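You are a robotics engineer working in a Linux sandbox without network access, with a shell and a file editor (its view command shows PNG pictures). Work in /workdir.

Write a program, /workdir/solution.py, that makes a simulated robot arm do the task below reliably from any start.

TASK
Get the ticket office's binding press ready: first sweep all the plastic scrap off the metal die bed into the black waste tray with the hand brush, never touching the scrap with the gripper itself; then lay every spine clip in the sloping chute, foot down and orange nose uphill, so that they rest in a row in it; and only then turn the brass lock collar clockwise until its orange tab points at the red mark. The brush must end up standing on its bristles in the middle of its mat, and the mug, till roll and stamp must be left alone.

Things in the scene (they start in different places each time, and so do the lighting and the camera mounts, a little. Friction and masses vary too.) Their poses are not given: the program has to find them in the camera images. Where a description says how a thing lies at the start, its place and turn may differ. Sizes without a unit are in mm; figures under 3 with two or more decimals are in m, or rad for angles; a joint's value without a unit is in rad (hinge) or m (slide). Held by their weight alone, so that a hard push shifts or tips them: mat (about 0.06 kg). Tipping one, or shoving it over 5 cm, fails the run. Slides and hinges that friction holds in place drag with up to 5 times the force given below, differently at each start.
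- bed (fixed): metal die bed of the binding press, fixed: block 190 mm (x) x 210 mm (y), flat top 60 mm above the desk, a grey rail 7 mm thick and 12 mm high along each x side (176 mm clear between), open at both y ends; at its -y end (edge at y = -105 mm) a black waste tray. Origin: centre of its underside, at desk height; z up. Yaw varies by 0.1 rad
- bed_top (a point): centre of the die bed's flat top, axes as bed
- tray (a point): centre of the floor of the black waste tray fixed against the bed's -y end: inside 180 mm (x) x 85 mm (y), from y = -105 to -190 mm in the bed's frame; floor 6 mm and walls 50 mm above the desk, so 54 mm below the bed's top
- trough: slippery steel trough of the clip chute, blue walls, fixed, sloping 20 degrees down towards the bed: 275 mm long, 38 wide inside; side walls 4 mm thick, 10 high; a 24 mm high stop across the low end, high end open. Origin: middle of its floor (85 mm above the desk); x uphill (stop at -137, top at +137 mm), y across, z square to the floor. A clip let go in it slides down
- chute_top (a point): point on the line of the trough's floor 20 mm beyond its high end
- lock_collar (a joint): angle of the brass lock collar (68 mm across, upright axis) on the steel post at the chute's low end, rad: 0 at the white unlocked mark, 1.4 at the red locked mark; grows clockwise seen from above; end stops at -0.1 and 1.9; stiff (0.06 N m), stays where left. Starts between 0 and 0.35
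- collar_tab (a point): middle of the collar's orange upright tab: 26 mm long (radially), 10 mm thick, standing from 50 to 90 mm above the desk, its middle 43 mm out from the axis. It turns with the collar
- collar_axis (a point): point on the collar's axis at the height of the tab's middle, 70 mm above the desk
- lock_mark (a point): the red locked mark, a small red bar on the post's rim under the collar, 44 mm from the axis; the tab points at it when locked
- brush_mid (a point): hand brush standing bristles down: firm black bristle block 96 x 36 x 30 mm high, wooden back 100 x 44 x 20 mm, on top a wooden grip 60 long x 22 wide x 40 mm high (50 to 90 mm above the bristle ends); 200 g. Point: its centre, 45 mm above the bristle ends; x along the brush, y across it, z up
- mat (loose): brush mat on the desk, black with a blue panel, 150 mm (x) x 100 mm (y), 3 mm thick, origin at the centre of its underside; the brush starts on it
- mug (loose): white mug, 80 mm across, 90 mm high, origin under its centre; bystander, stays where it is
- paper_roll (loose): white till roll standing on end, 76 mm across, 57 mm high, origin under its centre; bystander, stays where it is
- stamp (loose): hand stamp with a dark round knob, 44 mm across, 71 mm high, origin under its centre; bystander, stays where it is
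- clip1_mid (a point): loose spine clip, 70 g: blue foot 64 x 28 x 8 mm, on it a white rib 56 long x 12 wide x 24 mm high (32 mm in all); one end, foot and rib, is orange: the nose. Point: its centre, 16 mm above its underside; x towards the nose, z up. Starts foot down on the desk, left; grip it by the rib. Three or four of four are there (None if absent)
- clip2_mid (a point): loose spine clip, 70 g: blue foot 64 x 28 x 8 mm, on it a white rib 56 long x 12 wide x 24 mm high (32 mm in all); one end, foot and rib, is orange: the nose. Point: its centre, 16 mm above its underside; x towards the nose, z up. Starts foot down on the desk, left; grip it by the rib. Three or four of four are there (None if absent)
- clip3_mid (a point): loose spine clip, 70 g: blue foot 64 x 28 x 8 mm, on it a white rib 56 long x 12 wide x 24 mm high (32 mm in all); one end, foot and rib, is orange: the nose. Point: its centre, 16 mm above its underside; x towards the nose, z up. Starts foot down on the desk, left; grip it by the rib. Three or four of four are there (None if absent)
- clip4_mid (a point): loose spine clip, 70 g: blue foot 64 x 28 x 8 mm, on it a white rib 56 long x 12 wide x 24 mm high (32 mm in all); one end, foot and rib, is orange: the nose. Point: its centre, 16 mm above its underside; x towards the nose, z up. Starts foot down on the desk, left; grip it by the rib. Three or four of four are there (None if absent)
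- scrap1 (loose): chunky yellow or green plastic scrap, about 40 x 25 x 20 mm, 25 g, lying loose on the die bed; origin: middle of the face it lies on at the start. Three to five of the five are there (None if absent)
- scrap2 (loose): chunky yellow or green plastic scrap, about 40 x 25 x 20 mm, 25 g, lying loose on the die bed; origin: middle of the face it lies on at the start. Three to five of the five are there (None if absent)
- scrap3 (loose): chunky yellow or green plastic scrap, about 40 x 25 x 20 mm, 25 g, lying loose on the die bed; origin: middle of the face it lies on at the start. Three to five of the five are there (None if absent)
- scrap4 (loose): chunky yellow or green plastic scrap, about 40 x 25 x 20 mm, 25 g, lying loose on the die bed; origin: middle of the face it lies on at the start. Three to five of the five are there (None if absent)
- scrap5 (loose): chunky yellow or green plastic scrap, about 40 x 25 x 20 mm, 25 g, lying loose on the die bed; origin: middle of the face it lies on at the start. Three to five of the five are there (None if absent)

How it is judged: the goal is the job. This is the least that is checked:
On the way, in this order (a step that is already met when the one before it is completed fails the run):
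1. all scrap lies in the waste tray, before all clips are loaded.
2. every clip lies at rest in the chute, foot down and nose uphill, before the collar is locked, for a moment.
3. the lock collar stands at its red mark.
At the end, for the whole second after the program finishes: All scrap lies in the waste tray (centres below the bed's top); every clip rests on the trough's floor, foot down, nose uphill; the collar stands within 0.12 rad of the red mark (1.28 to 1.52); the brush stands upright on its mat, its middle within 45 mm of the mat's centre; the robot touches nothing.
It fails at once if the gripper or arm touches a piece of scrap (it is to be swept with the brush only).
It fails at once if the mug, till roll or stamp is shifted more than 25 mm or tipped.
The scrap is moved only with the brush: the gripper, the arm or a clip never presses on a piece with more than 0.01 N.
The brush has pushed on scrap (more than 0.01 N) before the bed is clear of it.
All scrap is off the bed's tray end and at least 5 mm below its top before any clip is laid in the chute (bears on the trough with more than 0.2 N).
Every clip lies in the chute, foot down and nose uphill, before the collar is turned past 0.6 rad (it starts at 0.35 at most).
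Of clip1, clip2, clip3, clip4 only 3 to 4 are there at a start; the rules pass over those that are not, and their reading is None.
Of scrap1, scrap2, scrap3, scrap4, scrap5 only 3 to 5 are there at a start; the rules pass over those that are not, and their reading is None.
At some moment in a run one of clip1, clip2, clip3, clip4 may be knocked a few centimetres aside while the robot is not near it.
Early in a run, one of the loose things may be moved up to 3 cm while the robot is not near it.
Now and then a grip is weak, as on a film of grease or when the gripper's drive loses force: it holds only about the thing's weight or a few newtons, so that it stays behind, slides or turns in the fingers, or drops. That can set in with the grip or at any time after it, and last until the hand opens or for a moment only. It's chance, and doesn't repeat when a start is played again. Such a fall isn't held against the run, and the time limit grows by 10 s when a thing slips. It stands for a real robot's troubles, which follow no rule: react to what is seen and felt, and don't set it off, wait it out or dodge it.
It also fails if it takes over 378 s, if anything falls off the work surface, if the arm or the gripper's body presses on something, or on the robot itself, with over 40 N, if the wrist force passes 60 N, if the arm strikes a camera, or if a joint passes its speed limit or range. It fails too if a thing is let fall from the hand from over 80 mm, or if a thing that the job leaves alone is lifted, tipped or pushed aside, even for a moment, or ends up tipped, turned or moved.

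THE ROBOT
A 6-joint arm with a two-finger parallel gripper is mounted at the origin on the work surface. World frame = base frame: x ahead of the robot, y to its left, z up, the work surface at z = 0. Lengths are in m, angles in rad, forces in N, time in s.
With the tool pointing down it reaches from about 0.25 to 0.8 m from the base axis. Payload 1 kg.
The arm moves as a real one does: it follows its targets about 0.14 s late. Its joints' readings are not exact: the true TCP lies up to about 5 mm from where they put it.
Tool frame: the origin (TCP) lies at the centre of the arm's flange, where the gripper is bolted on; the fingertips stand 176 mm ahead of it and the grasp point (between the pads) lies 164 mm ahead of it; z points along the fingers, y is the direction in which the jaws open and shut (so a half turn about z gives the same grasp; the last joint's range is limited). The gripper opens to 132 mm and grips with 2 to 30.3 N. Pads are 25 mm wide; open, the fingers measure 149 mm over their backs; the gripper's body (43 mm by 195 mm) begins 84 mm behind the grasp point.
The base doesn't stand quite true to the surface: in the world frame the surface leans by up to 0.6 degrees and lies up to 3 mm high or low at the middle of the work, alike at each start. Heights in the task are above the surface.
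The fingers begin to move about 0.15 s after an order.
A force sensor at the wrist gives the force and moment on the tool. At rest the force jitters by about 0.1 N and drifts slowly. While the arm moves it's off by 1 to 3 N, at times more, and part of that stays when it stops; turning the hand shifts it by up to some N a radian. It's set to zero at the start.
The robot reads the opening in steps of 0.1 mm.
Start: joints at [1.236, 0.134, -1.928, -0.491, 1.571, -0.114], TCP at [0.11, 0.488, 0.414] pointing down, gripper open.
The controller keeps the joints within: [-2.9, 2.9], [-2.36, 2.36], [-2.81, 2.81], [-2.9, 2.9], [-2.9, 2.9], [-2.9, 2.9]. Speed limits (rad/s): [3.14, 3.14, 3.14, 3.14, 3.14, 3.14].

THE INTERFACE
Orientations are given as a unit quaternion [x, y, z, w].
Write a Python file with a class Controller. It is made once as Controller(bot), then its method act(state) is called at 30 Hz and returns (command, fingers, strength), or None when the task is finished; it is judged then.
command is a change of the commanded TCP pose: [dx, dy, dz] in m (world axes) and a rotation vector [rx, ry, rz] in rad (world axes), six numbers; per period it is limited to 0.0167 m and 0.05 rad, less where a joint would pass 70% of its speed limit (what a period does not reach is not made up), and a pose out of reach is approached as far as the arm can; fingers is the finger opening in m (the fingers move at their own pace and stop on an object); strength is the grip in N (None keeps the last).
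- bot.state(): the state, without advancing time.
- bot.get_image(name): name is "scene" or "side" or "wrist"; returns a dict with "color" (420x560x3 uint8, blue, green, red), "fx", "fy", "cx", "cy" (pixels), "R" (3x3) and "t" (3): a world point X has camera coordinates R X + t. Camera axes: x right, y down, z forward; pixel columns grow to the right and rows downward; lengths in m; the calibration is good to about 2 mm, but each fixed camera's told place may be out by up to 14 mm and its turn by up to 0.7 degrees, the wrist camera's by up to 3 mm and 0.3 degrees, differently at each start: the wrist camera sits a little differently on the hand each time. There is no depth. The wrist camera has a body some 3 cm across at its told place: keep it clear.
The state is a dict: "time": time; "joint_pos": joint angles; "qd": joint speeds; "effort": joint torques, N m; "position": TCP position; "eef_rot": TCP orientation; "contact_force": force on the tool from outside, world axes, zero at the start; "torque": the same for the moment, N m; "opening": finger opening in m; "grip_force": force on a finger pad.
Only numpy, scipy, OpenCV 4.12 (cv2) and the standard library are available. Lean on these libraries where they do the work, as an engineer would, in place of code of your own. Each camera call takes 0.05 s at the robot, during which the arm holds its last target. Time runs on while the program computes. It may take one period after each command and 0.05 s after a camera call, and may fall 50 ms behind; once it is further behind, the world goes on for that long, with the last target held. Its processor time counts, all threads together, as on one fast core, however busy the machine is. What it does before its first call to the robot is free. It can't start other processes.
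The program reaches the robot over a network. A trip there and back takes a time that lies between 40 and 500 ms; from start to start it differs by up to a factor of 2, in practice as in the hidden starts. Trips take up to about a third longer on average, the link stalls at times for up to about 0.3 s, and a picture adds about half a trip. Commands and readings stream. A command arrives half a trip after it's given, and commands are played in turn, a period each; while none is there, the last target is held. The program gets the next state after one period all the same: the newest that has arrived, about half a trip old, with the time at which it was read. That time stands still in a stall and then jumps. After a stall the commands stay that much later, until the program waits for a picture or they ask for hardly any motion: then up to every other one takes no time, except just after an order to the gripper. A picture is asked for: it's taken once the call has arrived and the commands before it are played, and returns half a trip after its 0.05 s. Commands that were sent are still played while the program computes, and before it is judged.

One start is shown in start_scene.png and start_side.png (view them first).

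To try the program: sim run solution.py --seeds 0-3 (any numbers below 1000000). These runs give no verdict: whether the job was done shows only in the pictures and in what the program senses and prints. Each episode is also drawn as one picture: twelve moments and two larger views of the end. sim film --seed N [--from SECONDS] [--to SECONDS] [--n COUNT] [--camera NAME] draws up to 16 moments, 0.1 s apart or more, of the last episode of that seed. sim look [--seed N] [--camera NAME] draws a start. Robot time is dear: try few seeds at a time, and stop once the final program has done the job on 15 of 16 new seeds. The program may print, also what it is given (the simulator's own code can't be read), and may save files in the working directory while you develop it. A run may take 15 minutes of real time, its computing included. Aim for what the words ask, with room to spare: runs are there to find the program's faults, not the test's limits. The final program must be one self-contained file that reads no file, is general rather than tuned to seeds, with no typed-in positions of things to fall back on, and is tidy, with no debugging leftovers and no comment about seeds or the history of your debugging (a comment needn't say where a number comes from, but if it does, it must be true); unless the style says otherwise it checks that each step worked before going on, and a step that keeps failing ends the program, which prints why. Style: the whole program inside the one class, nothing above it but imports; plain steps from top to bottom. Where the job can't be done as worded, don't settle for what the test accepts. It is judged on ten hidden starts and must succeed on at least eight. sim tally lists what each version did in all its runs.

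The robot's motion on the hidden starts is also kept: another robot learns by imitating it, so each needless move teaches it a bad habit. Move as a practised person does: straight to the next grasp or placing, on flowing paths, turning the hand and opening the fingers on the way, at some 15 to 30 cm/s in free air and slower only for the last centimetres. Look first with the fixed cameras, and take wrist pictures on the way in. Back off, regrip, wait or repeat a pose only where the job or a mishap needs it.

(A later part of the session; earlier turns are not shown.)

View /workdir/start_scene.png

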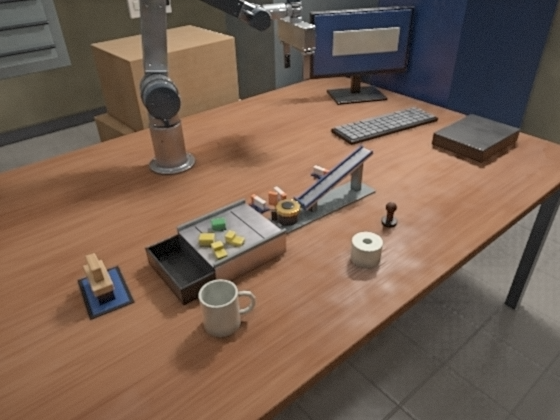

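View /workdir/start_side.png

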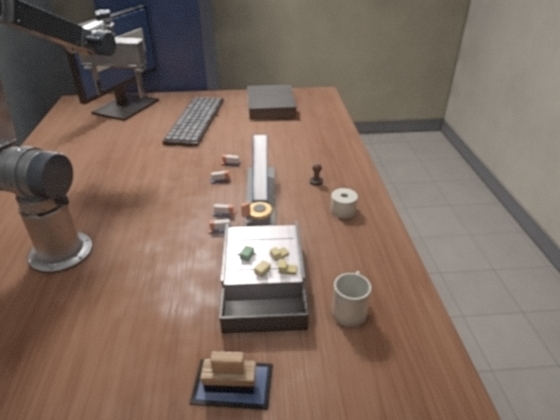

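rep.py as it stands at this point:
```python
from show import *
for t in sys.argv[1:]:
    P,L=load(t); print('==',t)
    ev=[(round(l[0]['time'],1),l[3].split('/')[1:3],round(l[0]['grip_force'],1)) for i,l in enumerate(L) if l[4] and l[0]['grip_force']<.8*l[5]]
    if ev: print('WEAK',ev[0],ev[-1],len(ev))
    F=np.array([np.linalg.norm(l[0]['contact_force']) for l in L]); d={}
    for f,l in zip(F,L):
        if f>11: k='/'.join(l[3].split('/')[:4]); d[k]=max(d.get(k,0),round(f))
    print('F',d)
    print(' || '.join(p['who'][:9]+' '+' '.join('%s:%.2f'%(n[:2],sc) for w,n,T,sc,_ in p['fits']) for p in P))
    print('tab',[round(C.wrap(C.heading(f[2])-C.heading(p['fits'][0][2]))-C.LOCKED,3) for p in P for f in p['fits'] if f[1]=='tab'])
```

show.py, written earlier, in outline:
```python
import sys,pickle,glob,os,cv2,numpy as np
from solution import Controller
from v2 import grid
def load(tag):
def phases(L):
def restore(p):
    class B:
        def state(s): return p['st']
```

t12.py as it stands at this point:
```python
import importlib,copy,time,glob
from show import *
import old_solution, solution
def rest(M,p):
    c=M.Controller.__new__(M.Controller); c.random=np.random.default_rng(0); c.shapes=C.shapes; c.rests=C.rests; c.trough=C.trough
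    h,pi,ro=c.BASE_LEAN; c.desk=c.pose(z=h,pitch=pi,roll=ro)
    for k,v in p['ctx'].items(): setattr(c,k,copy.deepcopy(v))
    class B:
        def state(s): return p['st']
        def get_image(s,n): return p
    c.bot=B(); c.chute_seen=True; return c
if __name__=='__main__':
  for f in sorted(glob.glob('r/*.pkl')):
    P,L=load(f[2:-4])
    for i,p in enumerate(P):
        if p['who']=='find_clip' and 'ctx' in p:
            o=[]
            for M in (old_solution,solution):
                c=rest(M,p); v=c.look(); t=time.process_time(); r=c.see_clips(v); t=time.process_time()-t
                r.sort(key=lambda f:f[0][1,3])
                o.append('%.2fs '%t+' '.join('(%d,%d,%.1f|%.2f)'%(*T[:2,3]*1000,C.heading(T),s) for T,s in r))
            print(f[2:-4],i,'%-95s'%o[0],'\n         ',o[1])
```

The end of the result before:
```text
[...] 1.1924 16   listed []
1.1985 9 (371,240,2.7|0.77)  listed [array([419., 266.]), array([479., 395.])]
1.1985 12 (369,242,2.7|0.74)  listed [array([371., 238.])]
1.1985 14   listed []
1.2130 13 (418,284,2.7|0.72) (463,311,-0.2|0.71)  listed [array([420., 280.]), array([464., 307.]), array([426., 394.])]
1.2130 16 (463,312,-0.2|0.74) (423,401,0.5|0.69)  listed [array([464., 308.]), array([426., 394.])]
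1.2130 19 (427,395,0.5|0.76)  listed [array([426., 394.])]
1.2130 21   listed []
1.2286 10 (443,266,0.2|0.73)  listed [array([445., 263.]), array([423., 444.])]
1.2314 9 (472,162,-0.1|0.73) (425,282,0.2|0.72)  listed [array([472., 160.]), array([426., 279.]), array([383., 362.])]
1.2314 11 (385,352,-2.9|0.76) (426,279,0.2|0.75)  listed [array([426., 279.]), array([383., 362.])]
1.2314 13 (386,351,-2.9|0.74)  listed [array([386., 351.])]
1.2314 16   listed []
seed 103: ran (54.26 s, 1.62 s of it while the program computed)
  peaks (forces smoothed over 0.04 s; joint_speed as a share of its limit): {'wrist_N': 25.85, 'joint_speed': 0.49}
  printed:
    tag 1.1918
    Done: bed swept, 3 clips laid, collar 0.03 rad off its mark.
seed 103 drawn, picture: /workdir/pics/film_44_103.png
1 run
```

```bash
cd /workdir && python3 rep.py 1.1918; python3 show.py 1.1918 pf
```

View /workdir/z.png

```text
== 1.1918
F {'clear_bed/sweep_bed/move': 28, 'clear_bed/put_brush_back/move': 12, 'lock_collar/turn_tab': 12, 'lock_collar/release/wait': 12}
job be:0.65 ch:0.47 ma:0.58 cl:0.46 cl:0.47 cl:0.43 || job be:0.63 ch:0.55 ma:0.63 cl:0.39 cl:0.44 cl:0.40 || survey pa:0.78 || find_brus ma:0.45 br:0.53 br:0.53 br:0.26 ma:0.63 || sweep_bed br:0.55 br:0.48 be:0.69 ch:0.75 || sweep_bed br:0.53 br:0.50 be:0.72 ma:0.80 || put_brush br:0.59 ma:0.70 || find_clip cl:0.58 cl:0.20 cl:0.70 cl:0.69 cl:0.61 || lay_clip ch:0.71 || lay_clip cl:0.70 ch:0.72 || find_clip cl:0.69 cl:0.68 || lay_clip cl:0.74 ch:0.78 || find_clip cl:0.70 || lay_clip cl:0.74 ch:0.75 || job  || see_tab ch:0.75 ta:0.69 || see_tab ch:0.75 ta:0.64
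tab [np.float64(1.314), np.float64(0.025)]
  0.00 clear_bed/find_brush/travel/move                     F [-2.2 -2.1 -1.4] open 131.7..80.0 grip 0.0..0.0 [ 560.3 -438.6  143. ] [7.1 0. ]
  6.05 clear_bed/pick/travel/move                           F [-1.8 -2.5  0. ] open 80.0..50.0 grip 0.0..0.0 [ 549.8 -416.2   73. ] [-4.7  0. ]
  7.88 clear_bed/pick/grip                                  F [-1.8 -1.4  0.7] open 50.0..23.8 grip 0.0..0.0 [ 549.8 -416.2   73. ] [-4.7  0. ]
  8.54 clear_bed/sweep_bed/travel/move                      F [-1.3 -9.3 -4.9] open 22.0..21.9 grip 11.1..12.0 [537.2 -53.  166. ] [3.9 0. ]
 10.40 clear_bed/sweep_bed/move                             F [-6.7  6.8 26. ] open 21.9..21.9 grip 11.9..12.0 [ 488.3 -253.1  160. ] [4.1 0. ]
 16.73 clear_bed/put_brush_back/travel/move                 F [-0.8 -1.6 -3.6] open 21.9..21.9 grip 12.0..12.0 [ 551.6 -424.5   73. ] [7.7 0. ]
 18.87 clear_bed/put_brush_back/release/wait                F [-1.6 -2.3 -2.9] open 21.9..21.9 grip 12.0..12.0 [ 551.6 -424.5   73. ] [7.7 0. ]
 19.16 clear_bed/put_brush_back/move                        F [-6.8  1.3 10.3] open 21.9..47.3 grip 0.0..0.0 [ 551.6 -424.5  128. ] [7.7 0. ]
 19.72 load_chute/find_clip/travel/move                     F [-3.4  0.  -0.1] open 48.3..40.0 grip 0.0..0.0 [445.7 136.4 110. ] [10.9  0. ]
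 22.84 load_chute/load_clip/pick/travel/move                F [-2.5 -1.9  0.1] open 40.0..40.0 grip 0.0..0.0 [453.1 133.7  28. ] [-4.8  0. ]
 24.69 load_chute/load_clip/pick/grip                       F [-2.  -0.1 -0.3] open 40.0..17.6 grip 0.0..0.0 [453.1 133.7  28. ] [-4.8  0. ]
 25.30 load_chute/load_clip/lay_clip/travel/move            F [-2.8 -0.8  4.7] open 11.9..11.9 grip 12.0..12.0 [575.9 102.3 107.7] [-87.9  20. ]
 26.96 load_chute/load_clip/lay_clip/move                   F [-3.   0.5 -1.3] open 11.9..11.9 grip 12.0..12.0 [576.6 113.4  81.4] [-88.  20.]
 28.50 load_chute/load_clip/lay_clip/release/wait           F [-2.6  0.3 -0.8] open 11.9..11.9 grip 12.0..12.0 [576.6 113.4  81.4] [-88.  20.]
 28.85 load_chute/load_clip/lay_clip/move                   F [-2.6  0.1 -1. ] open 11.9..22.0 grip 0.0..0.0 [577.2  96.4 128.4] [-88.  20.]
 29.49 load_chute/find_clip/travel/move                     F [-3.2 -0.8  0.6] open 22.0..40.0 grip 0.0..0.0 [375.  203.1 110. ] [-1.  0.]
 31.75 load_chute/load_clip/pick/travel/move                F [-1.4 -1.6  1.6] open 40.0..40.0 grip 0.0..0.0 [375.1 202.7  28. ] [-0.6  0. ]
 33.36 load_chute/load_clip/pick/grip                       F [-2.1 -0.9 -0.4] open 40.0..23.2 grip 0.0..0.0 [375.1 202.7  28. ] [-0.6  0. ]
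 34.07 load_chute/load_clip/lay_clip/travel/move            F [-2.2 -0.3  5.1] open 11.9..11.9 grip 12.0..12.0 [574.7 173.6 103.3] [ 91.8 -20. ]
 36.55 load_chute/load_clip/lay_clip/release/wait           F [ 0.1  0.9 -1.4] open 11.9..11.9 grip 12.0..12.0 [574.7 173.6 103.3] [ 91.8 -20. ]
 36.83 load_chute/load_clip/lay_clip/move                   F [ 0.2  0.5 -1.5] open 11.9..22.0 grip 0.0..0.0 [575.2 156.5 150.3] [ 91.8 -20. ]
 37.50 load_chute/find_clip/travel/move                     F [-1.7 -1.2  0.1] open 22.0..40.0 grip 0.0..0.0 [409.4 279.6 110. ] [-10.4   0. ]
 39.99 load_chute/load_clip/pick/travel/move                F [-1.9 -1.2 -1.1] open 40.0..40.0 grip 0.0..0.0 [409.5 279.8  28. ] [-10.3   0. ]
 41.65 load_chute/load_clip/pick/grip                       F [-1.6 -1.2 -0.4] open 40.0..21.4 grip 0.0..0.0 [409.5 279.8  28. ] [-10.3   0. ]
 42.31 load_chute/load_clip/lay_clip/travel/move            F [-3.  -1.2  4.6] open 11.9..11.9 grip 12.0..12.0 [574.  233.7 125.2] [ 91.6 -20. ]
 44.92 load_chute/load_clip/lay_clip/release/wait           F [-0.1  0.7 -1.5] open 11.9..11.9 grip 12.0..12.0 [574.  233.7 125.2] [ 91.6 -20. ]
 45.22 load_chute/load_clip/lay_clip/move                   F [ 0.1  0.5 -1.4] open 11.9..22.0 grip 0.0..0.0 [574.5 216.6 172.1] [ 91.6 -20. ]
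 45.89 lock_collar/travel/move                              F [ 0.4  0.9 -2.2] open 22.0..30.0 grip 0.0..0.0 [544.5   5.8 126. ] [38.3  0. ]
 48.12 lock_collar/move                                     F [ 1.1  0.7 -0.8] open 30.0..18.1 grip 0.0..0.0 [545.8   1.6  86. ] [42.2  0. ]
 49.55 lock_collar/turn_tab                                 F [-8.  -8.8  3.3] open 18.1..18.1 grip 0.0..2.8 [546.7  64.5  86. ] [-33.1   0. ]
 51.29 lock_collar/release/wait                             F [-10.4  -4.1   3.4] open 18.1..18.1 grip 3.1..3.2 [546.7  64.5  86. ] [-33.1   0. ]
 51.57 lock_collar/move                                     F [-10.5  -1.9   2.6] open 18.1..24.0 grip 0.0..2.0 [546.7  64.5 126. ] [-33.1   0. ]
 52.23                                                      F [-2.7 -5.2 -4.4] open 24.0..24.0 grip 1.7..1.7 [546.7  64.5 126. ] [-33.1   0. ]
0 0.3 side job bed 506.8 -122.2 0.0 0.07 s0.65 | chute 563.4 247.7 0.0 1.61 s0.47 | mat 543.9 -406.0 0.0 0.12 s0.58 | clip 360.3 243.2 0.0 -0.29 s0.46 | clip 437.0 174.3 0.0 -2.95 s0.47 | clip 380.7 368.6 0.0 -0.15 s0.43
1 0.8 scene job bed 525.6 -166.7 0.0 0.08 s0.63 | chute 580.0 192.7 0.0 1.62 s0.55 | mat 560.3 -438.6 0.0 0.12 s0.63 | clip 461.1 115.7 0.0 3.07 s0.39 | clip 391.9 178.7 0.0 -0.13 s0.44 | clip 411.8 296.0 0.0 -0.27 s0.40
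2 1.2 wrist survey pads -0.6 -0.0 -1.5 0.00 s0.78
3 6.8 wrist find_brush mat 552.4 -425.5 0.0 0.13 s0.45 | brush 549.8 -415.9 3.0 -0.09 s0.53 | brush 549.8 -415.9 3.0 -0.09 s0.53 | brush 527.7 -391.4 3.0 0.57 s0.26 | mat 552.4 -425.5 0.0 0.13 s0.63
4 10.9 wrist sweep_bed brush 539.9 -54.5 95.7 0.07 s0.55 | brush 535.8 -54.4 91.1 0.07 s0.48 | bed 515.9 -150.8 0.0 0.07 s0.69 | chute 572.1 209.9 0.0 1.61 s0.75
5 17.3 wrist sweep_bed brush 488.4 -252.4 86.7 0.07 s0.53 | brush 487.5 -252.2 80.7 0.07 s0.50 | bed 516.2 -149.7 0.0 0.07 s0.72 | mat 551.8 -424.1 0.0 0.13 s0.80
6 20.3 wrist put_brush_back brush 551.7 -426.1 3.0 0.14 s0.59 | mat 552.7 -425.4 0.0 0.13 s0.70
7 23.3 wrist find_clip clip 375.7 203.9 0.0 -0.09 s0.58 | clip 391.2 322.4 0.0 0.01 s0.20 | clip 409.7 280.6 0.0 -0.22 s0.70 | clip 452.4 133.5 0.0 3.05 s0.69 | clip 375.2 203.4 0.0 -0.02 s0.61
8 27.5 wrist lay_clip chute 573.1 211.3 0.0 1.61 s0.71
9 30.1 wrist lay_clip clip 576.0 112.5 49.1 1.60 s0.70 | chute 573.8 211.1 0.0 1.60 s0.72
10 32.3 wrist find_clip clip 409.5 280.0 0.0 -0.20 s0.69 | clip 375.6 202.5 0.0 -0.01 s0.68
11 38.1 wrist lay_clip clip 574.8 171.1 70.5 1.60 s0.74 | chute 574.8 211.1 0.0 1.60 s0.78
12 40.6 wrist find_clip clip 410.0 279.8 0.0 -0.18 s0.70
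13 46.4 wrist lay_clip clip 574.9 230.8 92.2 1.60 s0.74 | chute 574.8 211.1 0.0 1.60 s0.75
14 47.0 side job 
15 48.7 wrist see_tab chute 573.2 209.3 0.0 1.60 s0.75 | tab 579.2 31.8 0.0 -2.40 s0.69
16 52.7 wrist see_tab chute 572.5 209.8 0.0 1.60 s0.75 | tab 578.6 32.4 0.0 2.59 s0.64
```

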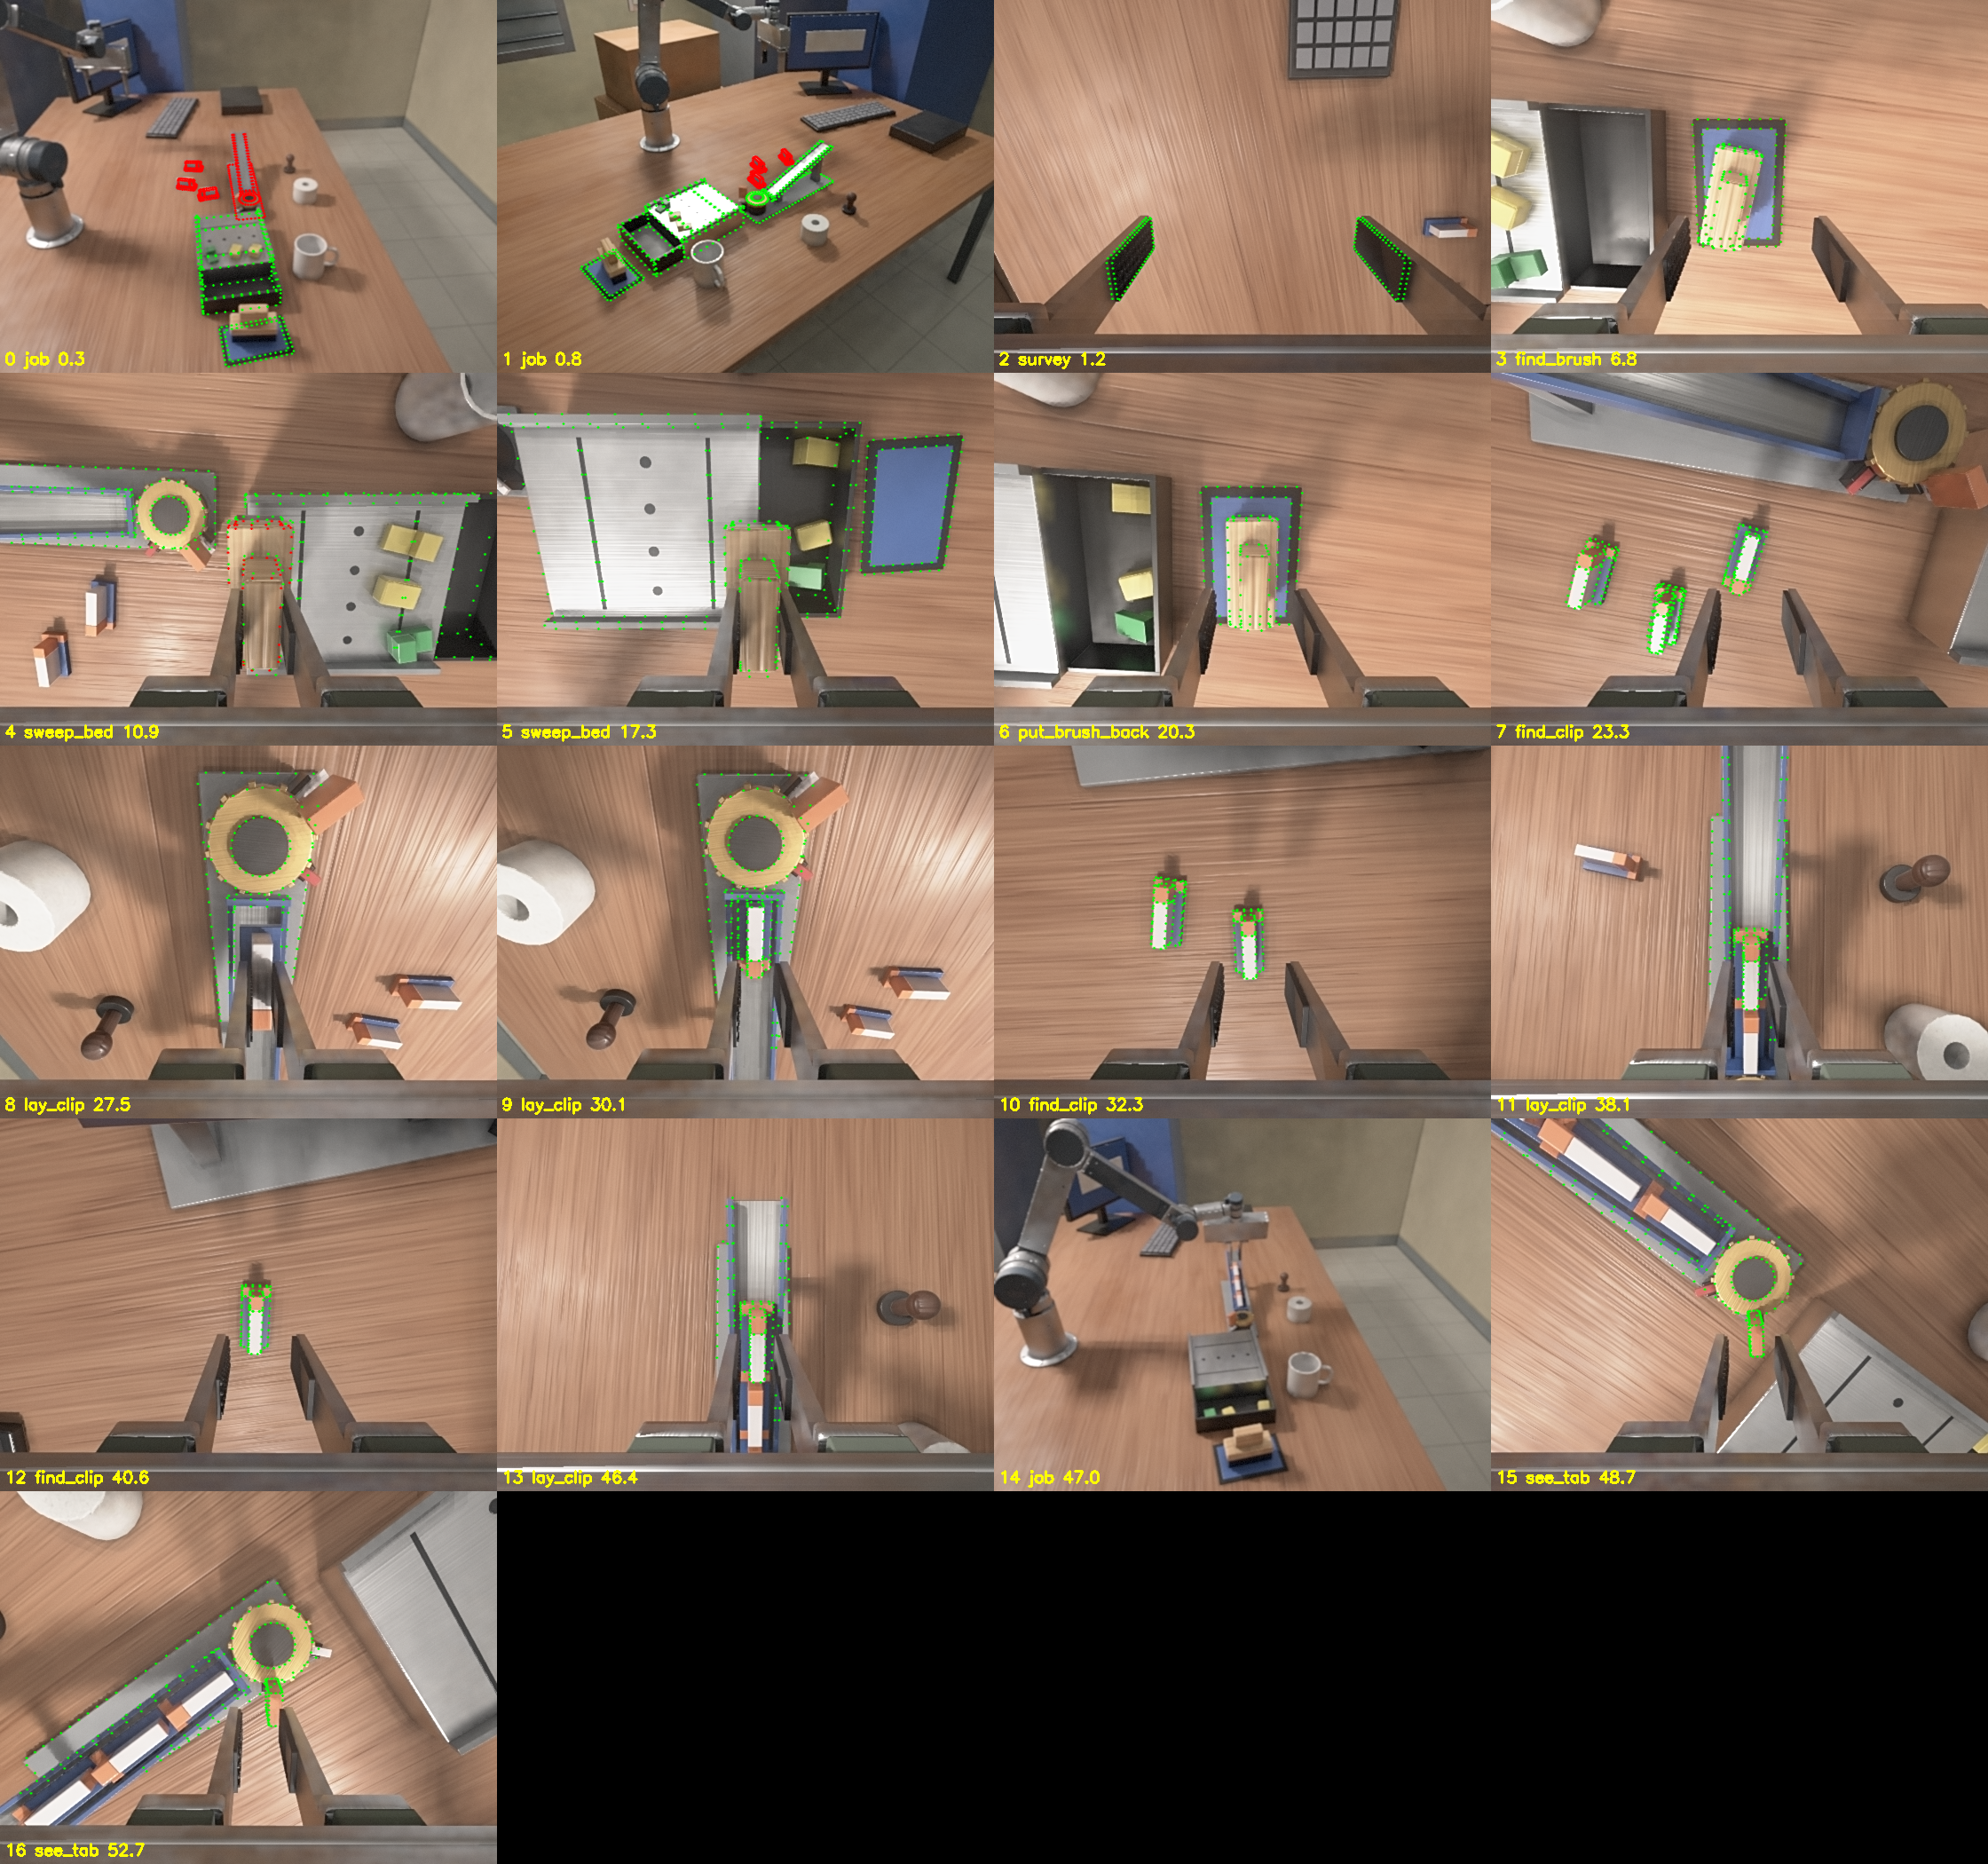

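```bash
cd /workdir && cat > t15.py <<'E'
from show import *
P,L=load(sys.argv[1]); h,pi,ro=C.BASE_LEAN; C.desk=C.pose(z=h,pitch=pi,roll=ro); bed=P[5]['ctx']['bed']
for l in L[::3]:
    if 'sweep_bed' in l[3] or 'put_brush' in l[3]:
        C.state=l[0]; hd=C.hand_at(np.linalg.inv(C.desk)@C.flange())
        print('%.2f'%l[0]['time'],C.apply(np.linalg.inv(bed),hd[:3])*1000,l[0]['contact_force'],l[0]['torque']*10)
E
python3 t15.py 1.1918
```

```text
8.61 [  15.2 -267.3   73.6] [-1.8 -1.1  1.1] [ 0.8  1.1 -0.6]
8.68 [  15.2 -267.3   73.6] [-1.7 -0.9  1.2] [ 0.7  1.  -0.5]
8.81 [  15.2 -267.3   73.6] [-2.  -1.   1.3] [ 0.8  1.2 -0.6]
8.90 [  15.2 -267.3   73.5] [-1.9 -0.8  1.9] [ 0.8  1.2 -0.5]
9.00 [  15.2 -267.3   73.5] [-1.8 -1.   1.8] [ 0.7  1.2 -0.6]
9.10 [  14.5 -265.7   73.7] [-0.7 -1.  -3. ] [-0.9 -0.1 -0.5]
9.16 [  13.6 -262.8   75.4] [-2.  -1.1 -4.6] [-0.5  0.9 -0.5]
9.25 [  13.9 -255.7   85.4] [-0.6 -1.6 -2.9] [-1.1  0.7 -0.6]
9.35 [  15.3 -240.   100.9] [-1.4 -1.8 -2.1] [-0.9  0.6 -0.5]
9.48 [  16.3 -211.4  119.4] [-1.7 -8.4 -4.3] [-16.4   1.1   1.9]
9.53 [  16.6 -202.3  124.8] [-1.3 -9.3 -4.9] [-16.2   1.    2. ]
9.70 [  18.3 -156.2  139.9] [-1.2  0.7 -2. ] [ 0.1  0.5 -0.5]
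9.77 [  18.9 -138.7  144.5] [-1.6 -0.5 -2.4] [-0.4  0.7 -0.5]
9.88 [  20.1 -108.3  152.7] [-0.7 -0.8 -1.9] [-0.3  0.6 -0.6]
9.98 [ 21.2 -82.3 159. ] [-0.3 -1.1 -0.6] [-0.6  0.7 -0.5]
10.11 [ 22.5 -49.2 163.8] [-0.4  0.3 -1.9] [-0.4  0.6 -0.6]
10.18 [ 23.  -31.3 165.1] [ 0.1 -0.9 -1.6] [-0.4  0.6 -0.5]
10.30 [ 24.1   2.4 166.9] [-0.6 -1.8 -2.2] [-0.2  0.5 -0.5]
10.40 [ 25.   29.3 168.1] [-0.7 -1.7 -3.8] [-0.3  0.5 -0.5]
11.13 [ 28.7  95.2 167.4] [-1.3 -1.3 -2.3] [-0.2  0.8 -0.5]
11.25 [ 28.7  95.6 167. ] [-1.4 -1.5 -2.3] [-0.3  0.8 -0.6]
11.35 [ 28.7  95.8 166.5] [-1.5 -0.9 -2.3] [-0.3  0.7 -0.6]
11.44 [ 28.7  96.  166.2] [-1.3 -0.9 -2.3] [-0.3  0.6 -0.5]
11.48 [ 28.7  96.  166.1] [-1.1 -0.9 -2.2] [-0.2  0.8 -0.6]
11.58 [ 28.7  96.  164.8] [-1.7 -0.5 -2. ] [-0.2  0.7 -0.5]
11.73 [ 31.3  91.3 159.3] [-1.6 -0.7 -2.4] [-0.2  0.5 -0.4]
11.78 [ 33.1  88.3 157.5] [-0.9 -1.7 -2. ] [-0.5  0.2 -0.5]
11.95 [ 35.9  83.  149.4] [-1.  -1.3 -2.6] [-0.4  0.9 -0.5]
12.05 [ 37.5  81.9 145.1] [-0.8 -1.8 -2.7] [-0.3  0.2 -0.5]
12.11 [ 37.4  81.6 142. ] [-4.4 -0.8  4.2] [ 0.3  4.1 -0.3]
12.21 [ 39.2  79.5 140.6] [-8.4  2.7 21.9] [ 7.9 13.6  0.2]
12.31 [ 40.3  75.1 140.4] [-5.7  6.5 24.3] [14.9  7.1  0.3]
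12.46 [ 41.2  62.2 140.5] [-2.5  6.8 23. ] [14.1  4.5  0.3]
12.56 [ 41.4  50.2 140.5] [-3.   5.2 21.9] [13.5  3.7  0.1]
12.64 [ 41.5  38.8 140.5] [-2.6  4.5 22. ] [13.5  3.5  0. ]
12.76 [ 41.5  22.3 140.5] [-2.5  5.1 20.8] [13.5  3.4  0.2]
12.86 [ 41.4   8.2 140.5] [-3.3  5.6 21.6] [13.5  3.5  0. ]
12.96 [ 41.4  -5.9 140.5] [-3.2  5.7 22. ] [13.6  3.3  0.2]
12.98 [ 41.3  -9.5 140.5] [-3.1  6.  22. ] [15.4  3.8  0.3]
13.08 [ 41.3 -23.5 140.5] [-2.5  4.7 21.1] [13.6  3.2  0.2]
13.23 [ 41.2 -44.7 140.4] [-3.5  5.8 21.3] [13.6  3.2  0.2]
13.33 [ 41.1 -58.8 140.4] [-2.1  5.1 21.1] [13.6  3.1  0.2]
13.43 [ 41.1 -72.8 140.4] [-3.1  4.9 20.4] [13.2  2.9  0.2]
13.55 [ 40.4 -87.5 140.2] [-2.9  2.1 16.7] [ 8.7  1.  -0.1]
13.66 [ 37.5 -95.6 140.1] [-1.2 -1.2  2.4] [ 0.9 -0.8 -0.5]
13.75 [ 34.5 -96.8 140.6] [-0.8 -2.6 -2.8] [-1.2  1.  -0.5]
13.85 [ 33.8 -94.  149. ] [-0.9 -2.8 -3.2] [-2.   0.8 -0.5]
13.94 [ 35.7 -81.  158.1] [-1.3 -1.8 -2.5] [-1.7  0.2 -0.5]
14.04 [ 35.  -55.4 159.5] [-2.  -0.5 -3. ] [-0.5  0.6 -0.5]
14.13 [ 35.  -30.6 159.4] [-0.7 -2.  -2.9] [-0.4  0.6 -0.4]
14.22 [ 35.1  -5.9 159.4] [-1.7  0.  -2.8] [-0.2  0.6 -0.5]
14.32 [ 34.7  18.  159.5] [-1.1  0.5 -1.8] [ 0.1  0.3 -0.5]
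14.44 [ 29.9  44.  159.6] [-1.  -0.3 -2.4] [ 0.8  0.2 -0.5]
14.54 [ 20.7  55.9 159.6] [-0.5 -1.1 -3.2] [ 0.2  0.4 -0.4]
14.66 [  6.5  63.9 159.6] [ 0.1 -1.6 -2.2] [-0.2  0.5 -0.4]
14.74 [ -4.1  68.6 159.6] [-0.5 -0.6 -1.8] [-0.3  0.7 -0.4]
14.84 [-16.5  73.9 159.6] [-2.  -1.3 -2.9] [-0.3  0.8 -0.5]
14.93 [-25.4  77.7 158.8] [-0.7 -0.6 -2.2] [-0.1  1.1 -0.4]
15.04 [-32.2  80.8 155.5] [-0.4 -1.3 -3.2] [-0.1  0.8 -0.5]
15.16 [-33.1  81.4 152.1] [-1.6 -0.7 -1.4] [-0.4  0.6 -0.5]
15.22 [-33.3  81.5 148. ] [-1.3 -1.1 -1.7] [-0.2  0.7 -0.5]
15.32 [-34.   81.8 140.8] [-1.3 -1.2 -2.7] [-0.3  0.8 -0.5]
15.46 [-32.8  79.8 136.3] [0.3 0.8 4.8] [ 2.1 -0.7 -0.7]
15.54 [-34.   74.2 134.1] [-3.1  6.5 18.2] [12.1  3.2 -0.5]
15.64 [-33.6  62.4 134.1] [-2.6  2.2  8.3] [ 6.   2.5 -0.5]
15.76 [-33.5  46.5 134.1] [-0.6  1.3  7.9] [ 6.9  2.6 -0.5]
15.85 [-33.4  33.7 134.1] [-1.6  2.1  9.6] [ 7.1  2.5 -0.5]
15.93 [-33.4  22.  134.1] [-1.5  2.3  8.7] [ 7.4  2.4 -0.5]
16.06 [-33.3   4.5 134. ] [-1.5  1.3  8.2] [ 7.6  2.3 -0.5]
16.14 [-33.3  -7.2 134.1] [-2.   1.7  8.8] [ 8.1  2.3 -0.4]
16.23 [-33.3 -18.9 134. ] [-1.9  2.2  8.5] [ 7.9  2.2 -0.5]
16.26 [-33.2 -23.5 134.1] [-1.5  1.9  8.4] [ 8.1  2.2 -0.4]
16.46 [-33.2 -51.5 134. ] [-2.   1.6  8.9] [ 8.4  1.8 -0.5]
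16.51 [-33.1 -58.5 134. ] [-1.3  1.7  9.2] [ 8.2  1.8 -0.5]
16.66 [-33.2 -78.2 134. ] [-1.5  1.9  6.8] [ 7.1  1.3 -0.6]
16.73 [-33.7 -85.8 134. ] [-1.   0.1  1.8] [ 2.9 -0.3 -0.5]
17.47 [-34.8 -99.7 159.2] [-1.  -1.2 -2.6] [-0.2  0.5 -0.5]
17.57 [-34.7 -99.9 159.7] [-1.  -1.2 -2.3] [-0.1  0.6 -0.5]
17.63 [-34.6 -99.9 159.9] [-1.  -1.  -2.2] [-0.1  0.5 -0.5]
17.73 [ -34.6 -100.   160. ] [-1.1 -0.9 -2.2] [-0.1  0.5 -0.4]
17.83 [ -34.3 -100.8  160.6] [-1.5 -0.4 -2.8] [ 0.2  0.7 -0.4]
17.97 [ -31.1 -109.6  161.9] [-1.5  0.3 -2.3] [ 1.   0.9 -0.4]
18.07 [ -25.9 -126.8  158.3] [-0.8 -0.2 -2.4] [ 0.6  0.8 -0.4]
18.15 [ -20.3 -146.   154.2] [-2.  -1.4 -2. ] [ 0.2  0.7 -0.3]
18.15 [ -20.3 -146.   154.2] [-2.  -1.4 -2. ] [ 0.2  0.7 -0.3]
18.15 [ -20.3 -146.   154.2] [-2.  -1.4 -2. ] [ 0.2  0.7 -0.3]
18.46 [   0.1 -219.   136.1] [-0.7 -2.2 -2.2] [-1.9 -0.2 -0.6]
18.57 [   1.1 -225.3  132.3] [-1.1 -1.7 -2.2] [-0.4  0.7 -0.4]
18.62 [   1.9 -227.1  130.8] [-2.1  0.5 -1.8] [ 1.5  1.3 -0.4]
18.77 [  10.2 -249.8  119.1] [-1.1 -0.5 -1.7] [-0.4  0.3 -0.5]
18.87 [  13.9 -264.2  107.6] [-1.6 -2.3 -2.9] [-1.   0.1 -0.5]
18.97 [  15.  -271.8   96.7] [-0.8 -1.1 -2.9] [-0.6  0.5 -0.4]
19.07 [  15.6 -274.    89.2] [-1.4 -0.9 -2.9] [-0.4  0.4 -0.4]
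19.16 [  16.  -274.4   83.8] [-0.7 -0.8 -2.5] [-0.1  0.5 -0.4]
19.26 [  16.3 -274.7   78.5] [-1.2 -0.7 -2.4] [-0.3  0.5 -0.4]
19.34 [  16.9 -275.7   76.8] [-5.5  2.4  8.2] [8.9 9.2 0.6]
19.39 [  17.1 -276.    76.9] [-5.2  2.5  7.7] [9.4 8.5 0.3]
19.57 [  17.3 -276.1   76.1] [-1.4 -1.1  0.5] [-0.2  0.4 -0.5]
19.66 [  17.1 -275.9   74.7] [-1.4 -0.8  0. ] [-0.   0.6 -0.4]
```

```bash
cd /workdir && cat > t16.py <<'E'
from t12 import *
for f in sorted(glob.glob('r/*.pkl')):
    P,L=load(f[2:-4])
    tr=[x for p in P if p['who']=='sweep_bed' for x in p['fits'] if x[1]=='bed']
    if not tr: continue
    tr=tr[0][2]; a,b=[[x for x in p['fits'] if x[1]=='bed'][0] for p in P[:2]]
    e=lambda T:(T-tr)[:2,3]*1000
    p=P[3]; c=rest(solution,p); v=c.look(); T0=a[2].copy(); T0[:3,3]=(a[2]+b[2])[:3,3]/2
    T,s=c.fit(v,'bed',T0,(.035,.035,0,0,0,.07),count=250)
    print(f[2:-4],e(a[2]),e(b[2]),'mean',e(T0),'wrist',e(T),round(s,2),round(c.shown(v,'bed',T),2), ' others',[(n,(np.round([x[3] for p in P[:2] for x in p['fits'] if x[1]==n],2)*100).tolist(), np.diff([x[2][:2,3]*1000 for p in P[:2] for x in p['fits'] if x[1]==n],axis=0)[0].round().tolist()) for n in('chute','mat')])
E
OMP_NUM_THREADS=1 python3 t16.py
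```

```text
1.1488 [10.4 -6.3] [13.9 -4. ] mean [12.2 -5.1] wrist [1.1 0.1] 0.64 0.39  others [('chute', [42.0, 55.00000000000001], [-5.0, 9.0]), ('mat', [55.00000000000001, 55.00000000000001], [-1.0, -1.0])]
1.1744 [15.9 12.1] [2.  9.5] mean [ 8.9 10.8] wrist [1.4 1.2] 0.67 0.55  others [('chute', [50.0, 54.0], [-21.0, -5.0]), ('mat', [55.00000000000001, 41.0], [16.0, 142.0])]
1.1751 [ -2.8 -13.3] [ 2.8 10.7] mean [ 0.  -1.3] wrist [ 1.  -2.3] 0.52 0.47  others [('chute', [44.0, 54.0], [12.0, 35.0]), ('mat', [56.00000000000001, 64.0], [2.0, 18.0])]
1.1761 [  8.4 -13.4] [10.3 -2.1] mean [ 9.4 -7.7] wrist [0.2 2.2] 0.59 0.48  others [('chute', [46.0, 56.00000000000001], [-1.0, 17.0]), ('mat', [57.99999999999999, 64.0], [10.0, 9.0])]
1.1768 [2.8 0.4] [6.3 2.9] mean [4.6 1.6] wrist [ 1.7 -1.2] 0.51 0.45  others [('chute', [50.0, 56.99999999999999], [2.0, 5.0]), ('mat', [55.00000000000001, 53.0], [6.0, 1.0])]
1.1785 [-0.3 -1.8] [-23.8  14.3] mean [-12.1   6.2] wrist [-1.   2.5] 0.63 0.38  others [('chute', [48.0, 54.0], [-23.0, 23.0]), ('mat', [54.0, 38.0], [-136.0, 179.0])]
1.1787 [-8.3  7.9] [18.8 -2.2] mean [5.3 2.8] wrist [0.7 1.7] 0.6 0.51  others [('chute', [49.0, 50.0], [34.0, -18.0]), ('mat', [52.0, 66.0], [26.0, -10.0])]
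1.1802 [-3.6  3.8] [-7.   9.4] mean [-5.3  6.6] wrist [0.5 2.7] 0.58 0.3  others [('chute', [41.0, 57.99999999999999], [-7.0, 5.0]), ('mat', [57.99999999999999, 67.0], [7.0, 47.0])]
1.1814 [-0.3 11.7] [ 0.4 -5.1] mean [0.  3.3] wrist [2.3 2.3] 0.59 0.33  others [('chute', [49.0, 55.00000000000001], [1.0, -18.0]), ('mat', [60.0, 64.0], [-2.0, -9.0])]
1.1849 [11.7 13.2] [3.1 0.8] mean [7.4 7. ] wrist [0.5 1.9] 0.68 0.4  others [('chute', [40.0, 50.0], [-20.0, -8.0]), ('mat', [61.0, 52.0], [-4.0, -13.0])]
1.1907 [ 1.5 25.4] [ 6.1 15.5] mean [ 3.8 20.5] wrist [0.  2.5] 0.63 0.43  others [('chute', [39.0, 53.0], [2.0, -10.0]), ('mat', [41.0, 60.0], [6.0, -7.0])]
1.1918 [-9.1 28.6] [  9.7 -15.9] mean [0.3 6.3] wrist [0.5 1.5] 0.47 0.42  others [('chute', [47.0, 55.00000000000001], [17.0, -55.0]), ('mat', [57.99999999999999, 63.0], [16.0, -33.0])]
1.1924 [-2.2 12. ] [5.1 3.1] mean [1.4 7.6] wrist [1.8 2.7] 0.58 0.47  others [('chute', [51.0, 56.99999999999999], [7.0, -12.0]), ('mat', [55.00000000000001, 66.0], [5.0, -2.0])]
1.1985 [-3.   9.2] [-5.1 12.4] mean [-4.  10.8] wrist [-1.   1.8] 0.59 0.57  others [('chute', [44.0, 53.0], [-6.0, 6.0]), ('mat', [55.00000000000001, 63.0], [-7.0, 1.0])]
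1.2130 [  4.6 -14.8] [24.3 -5.3] mean [ 14.4 -10. ] wrist [1.4 0.8] 0.61 0.53  others [('chute', [44.0, 51.0], [25.0, 6.0]), ('mat', [49.0, 56.99999999999999], [24.0, 7.0])]
1.2286 [ 7.6 10. ] [ -3.5 -10.1] mean [ 2.  -0.1] wrist [1.  0.2] 0.6 0.53  others [('chute', [44.0, 56.00000000000001], [-13.0, -27.0]), ('mat', [43.0, 56.99999999999999], [-15.0, -16.0])]
1.2314 [-2.1 -5.7] [-17.    3.7] mean [-9.5 -1. ] wrist [-0.1  0.9] 0.61 0.49  others [('chute', [44.0, 51.0], [-15.0, 14.0]), ('mat', [54.0, 35.0], [-16.0, 160.0])]
```

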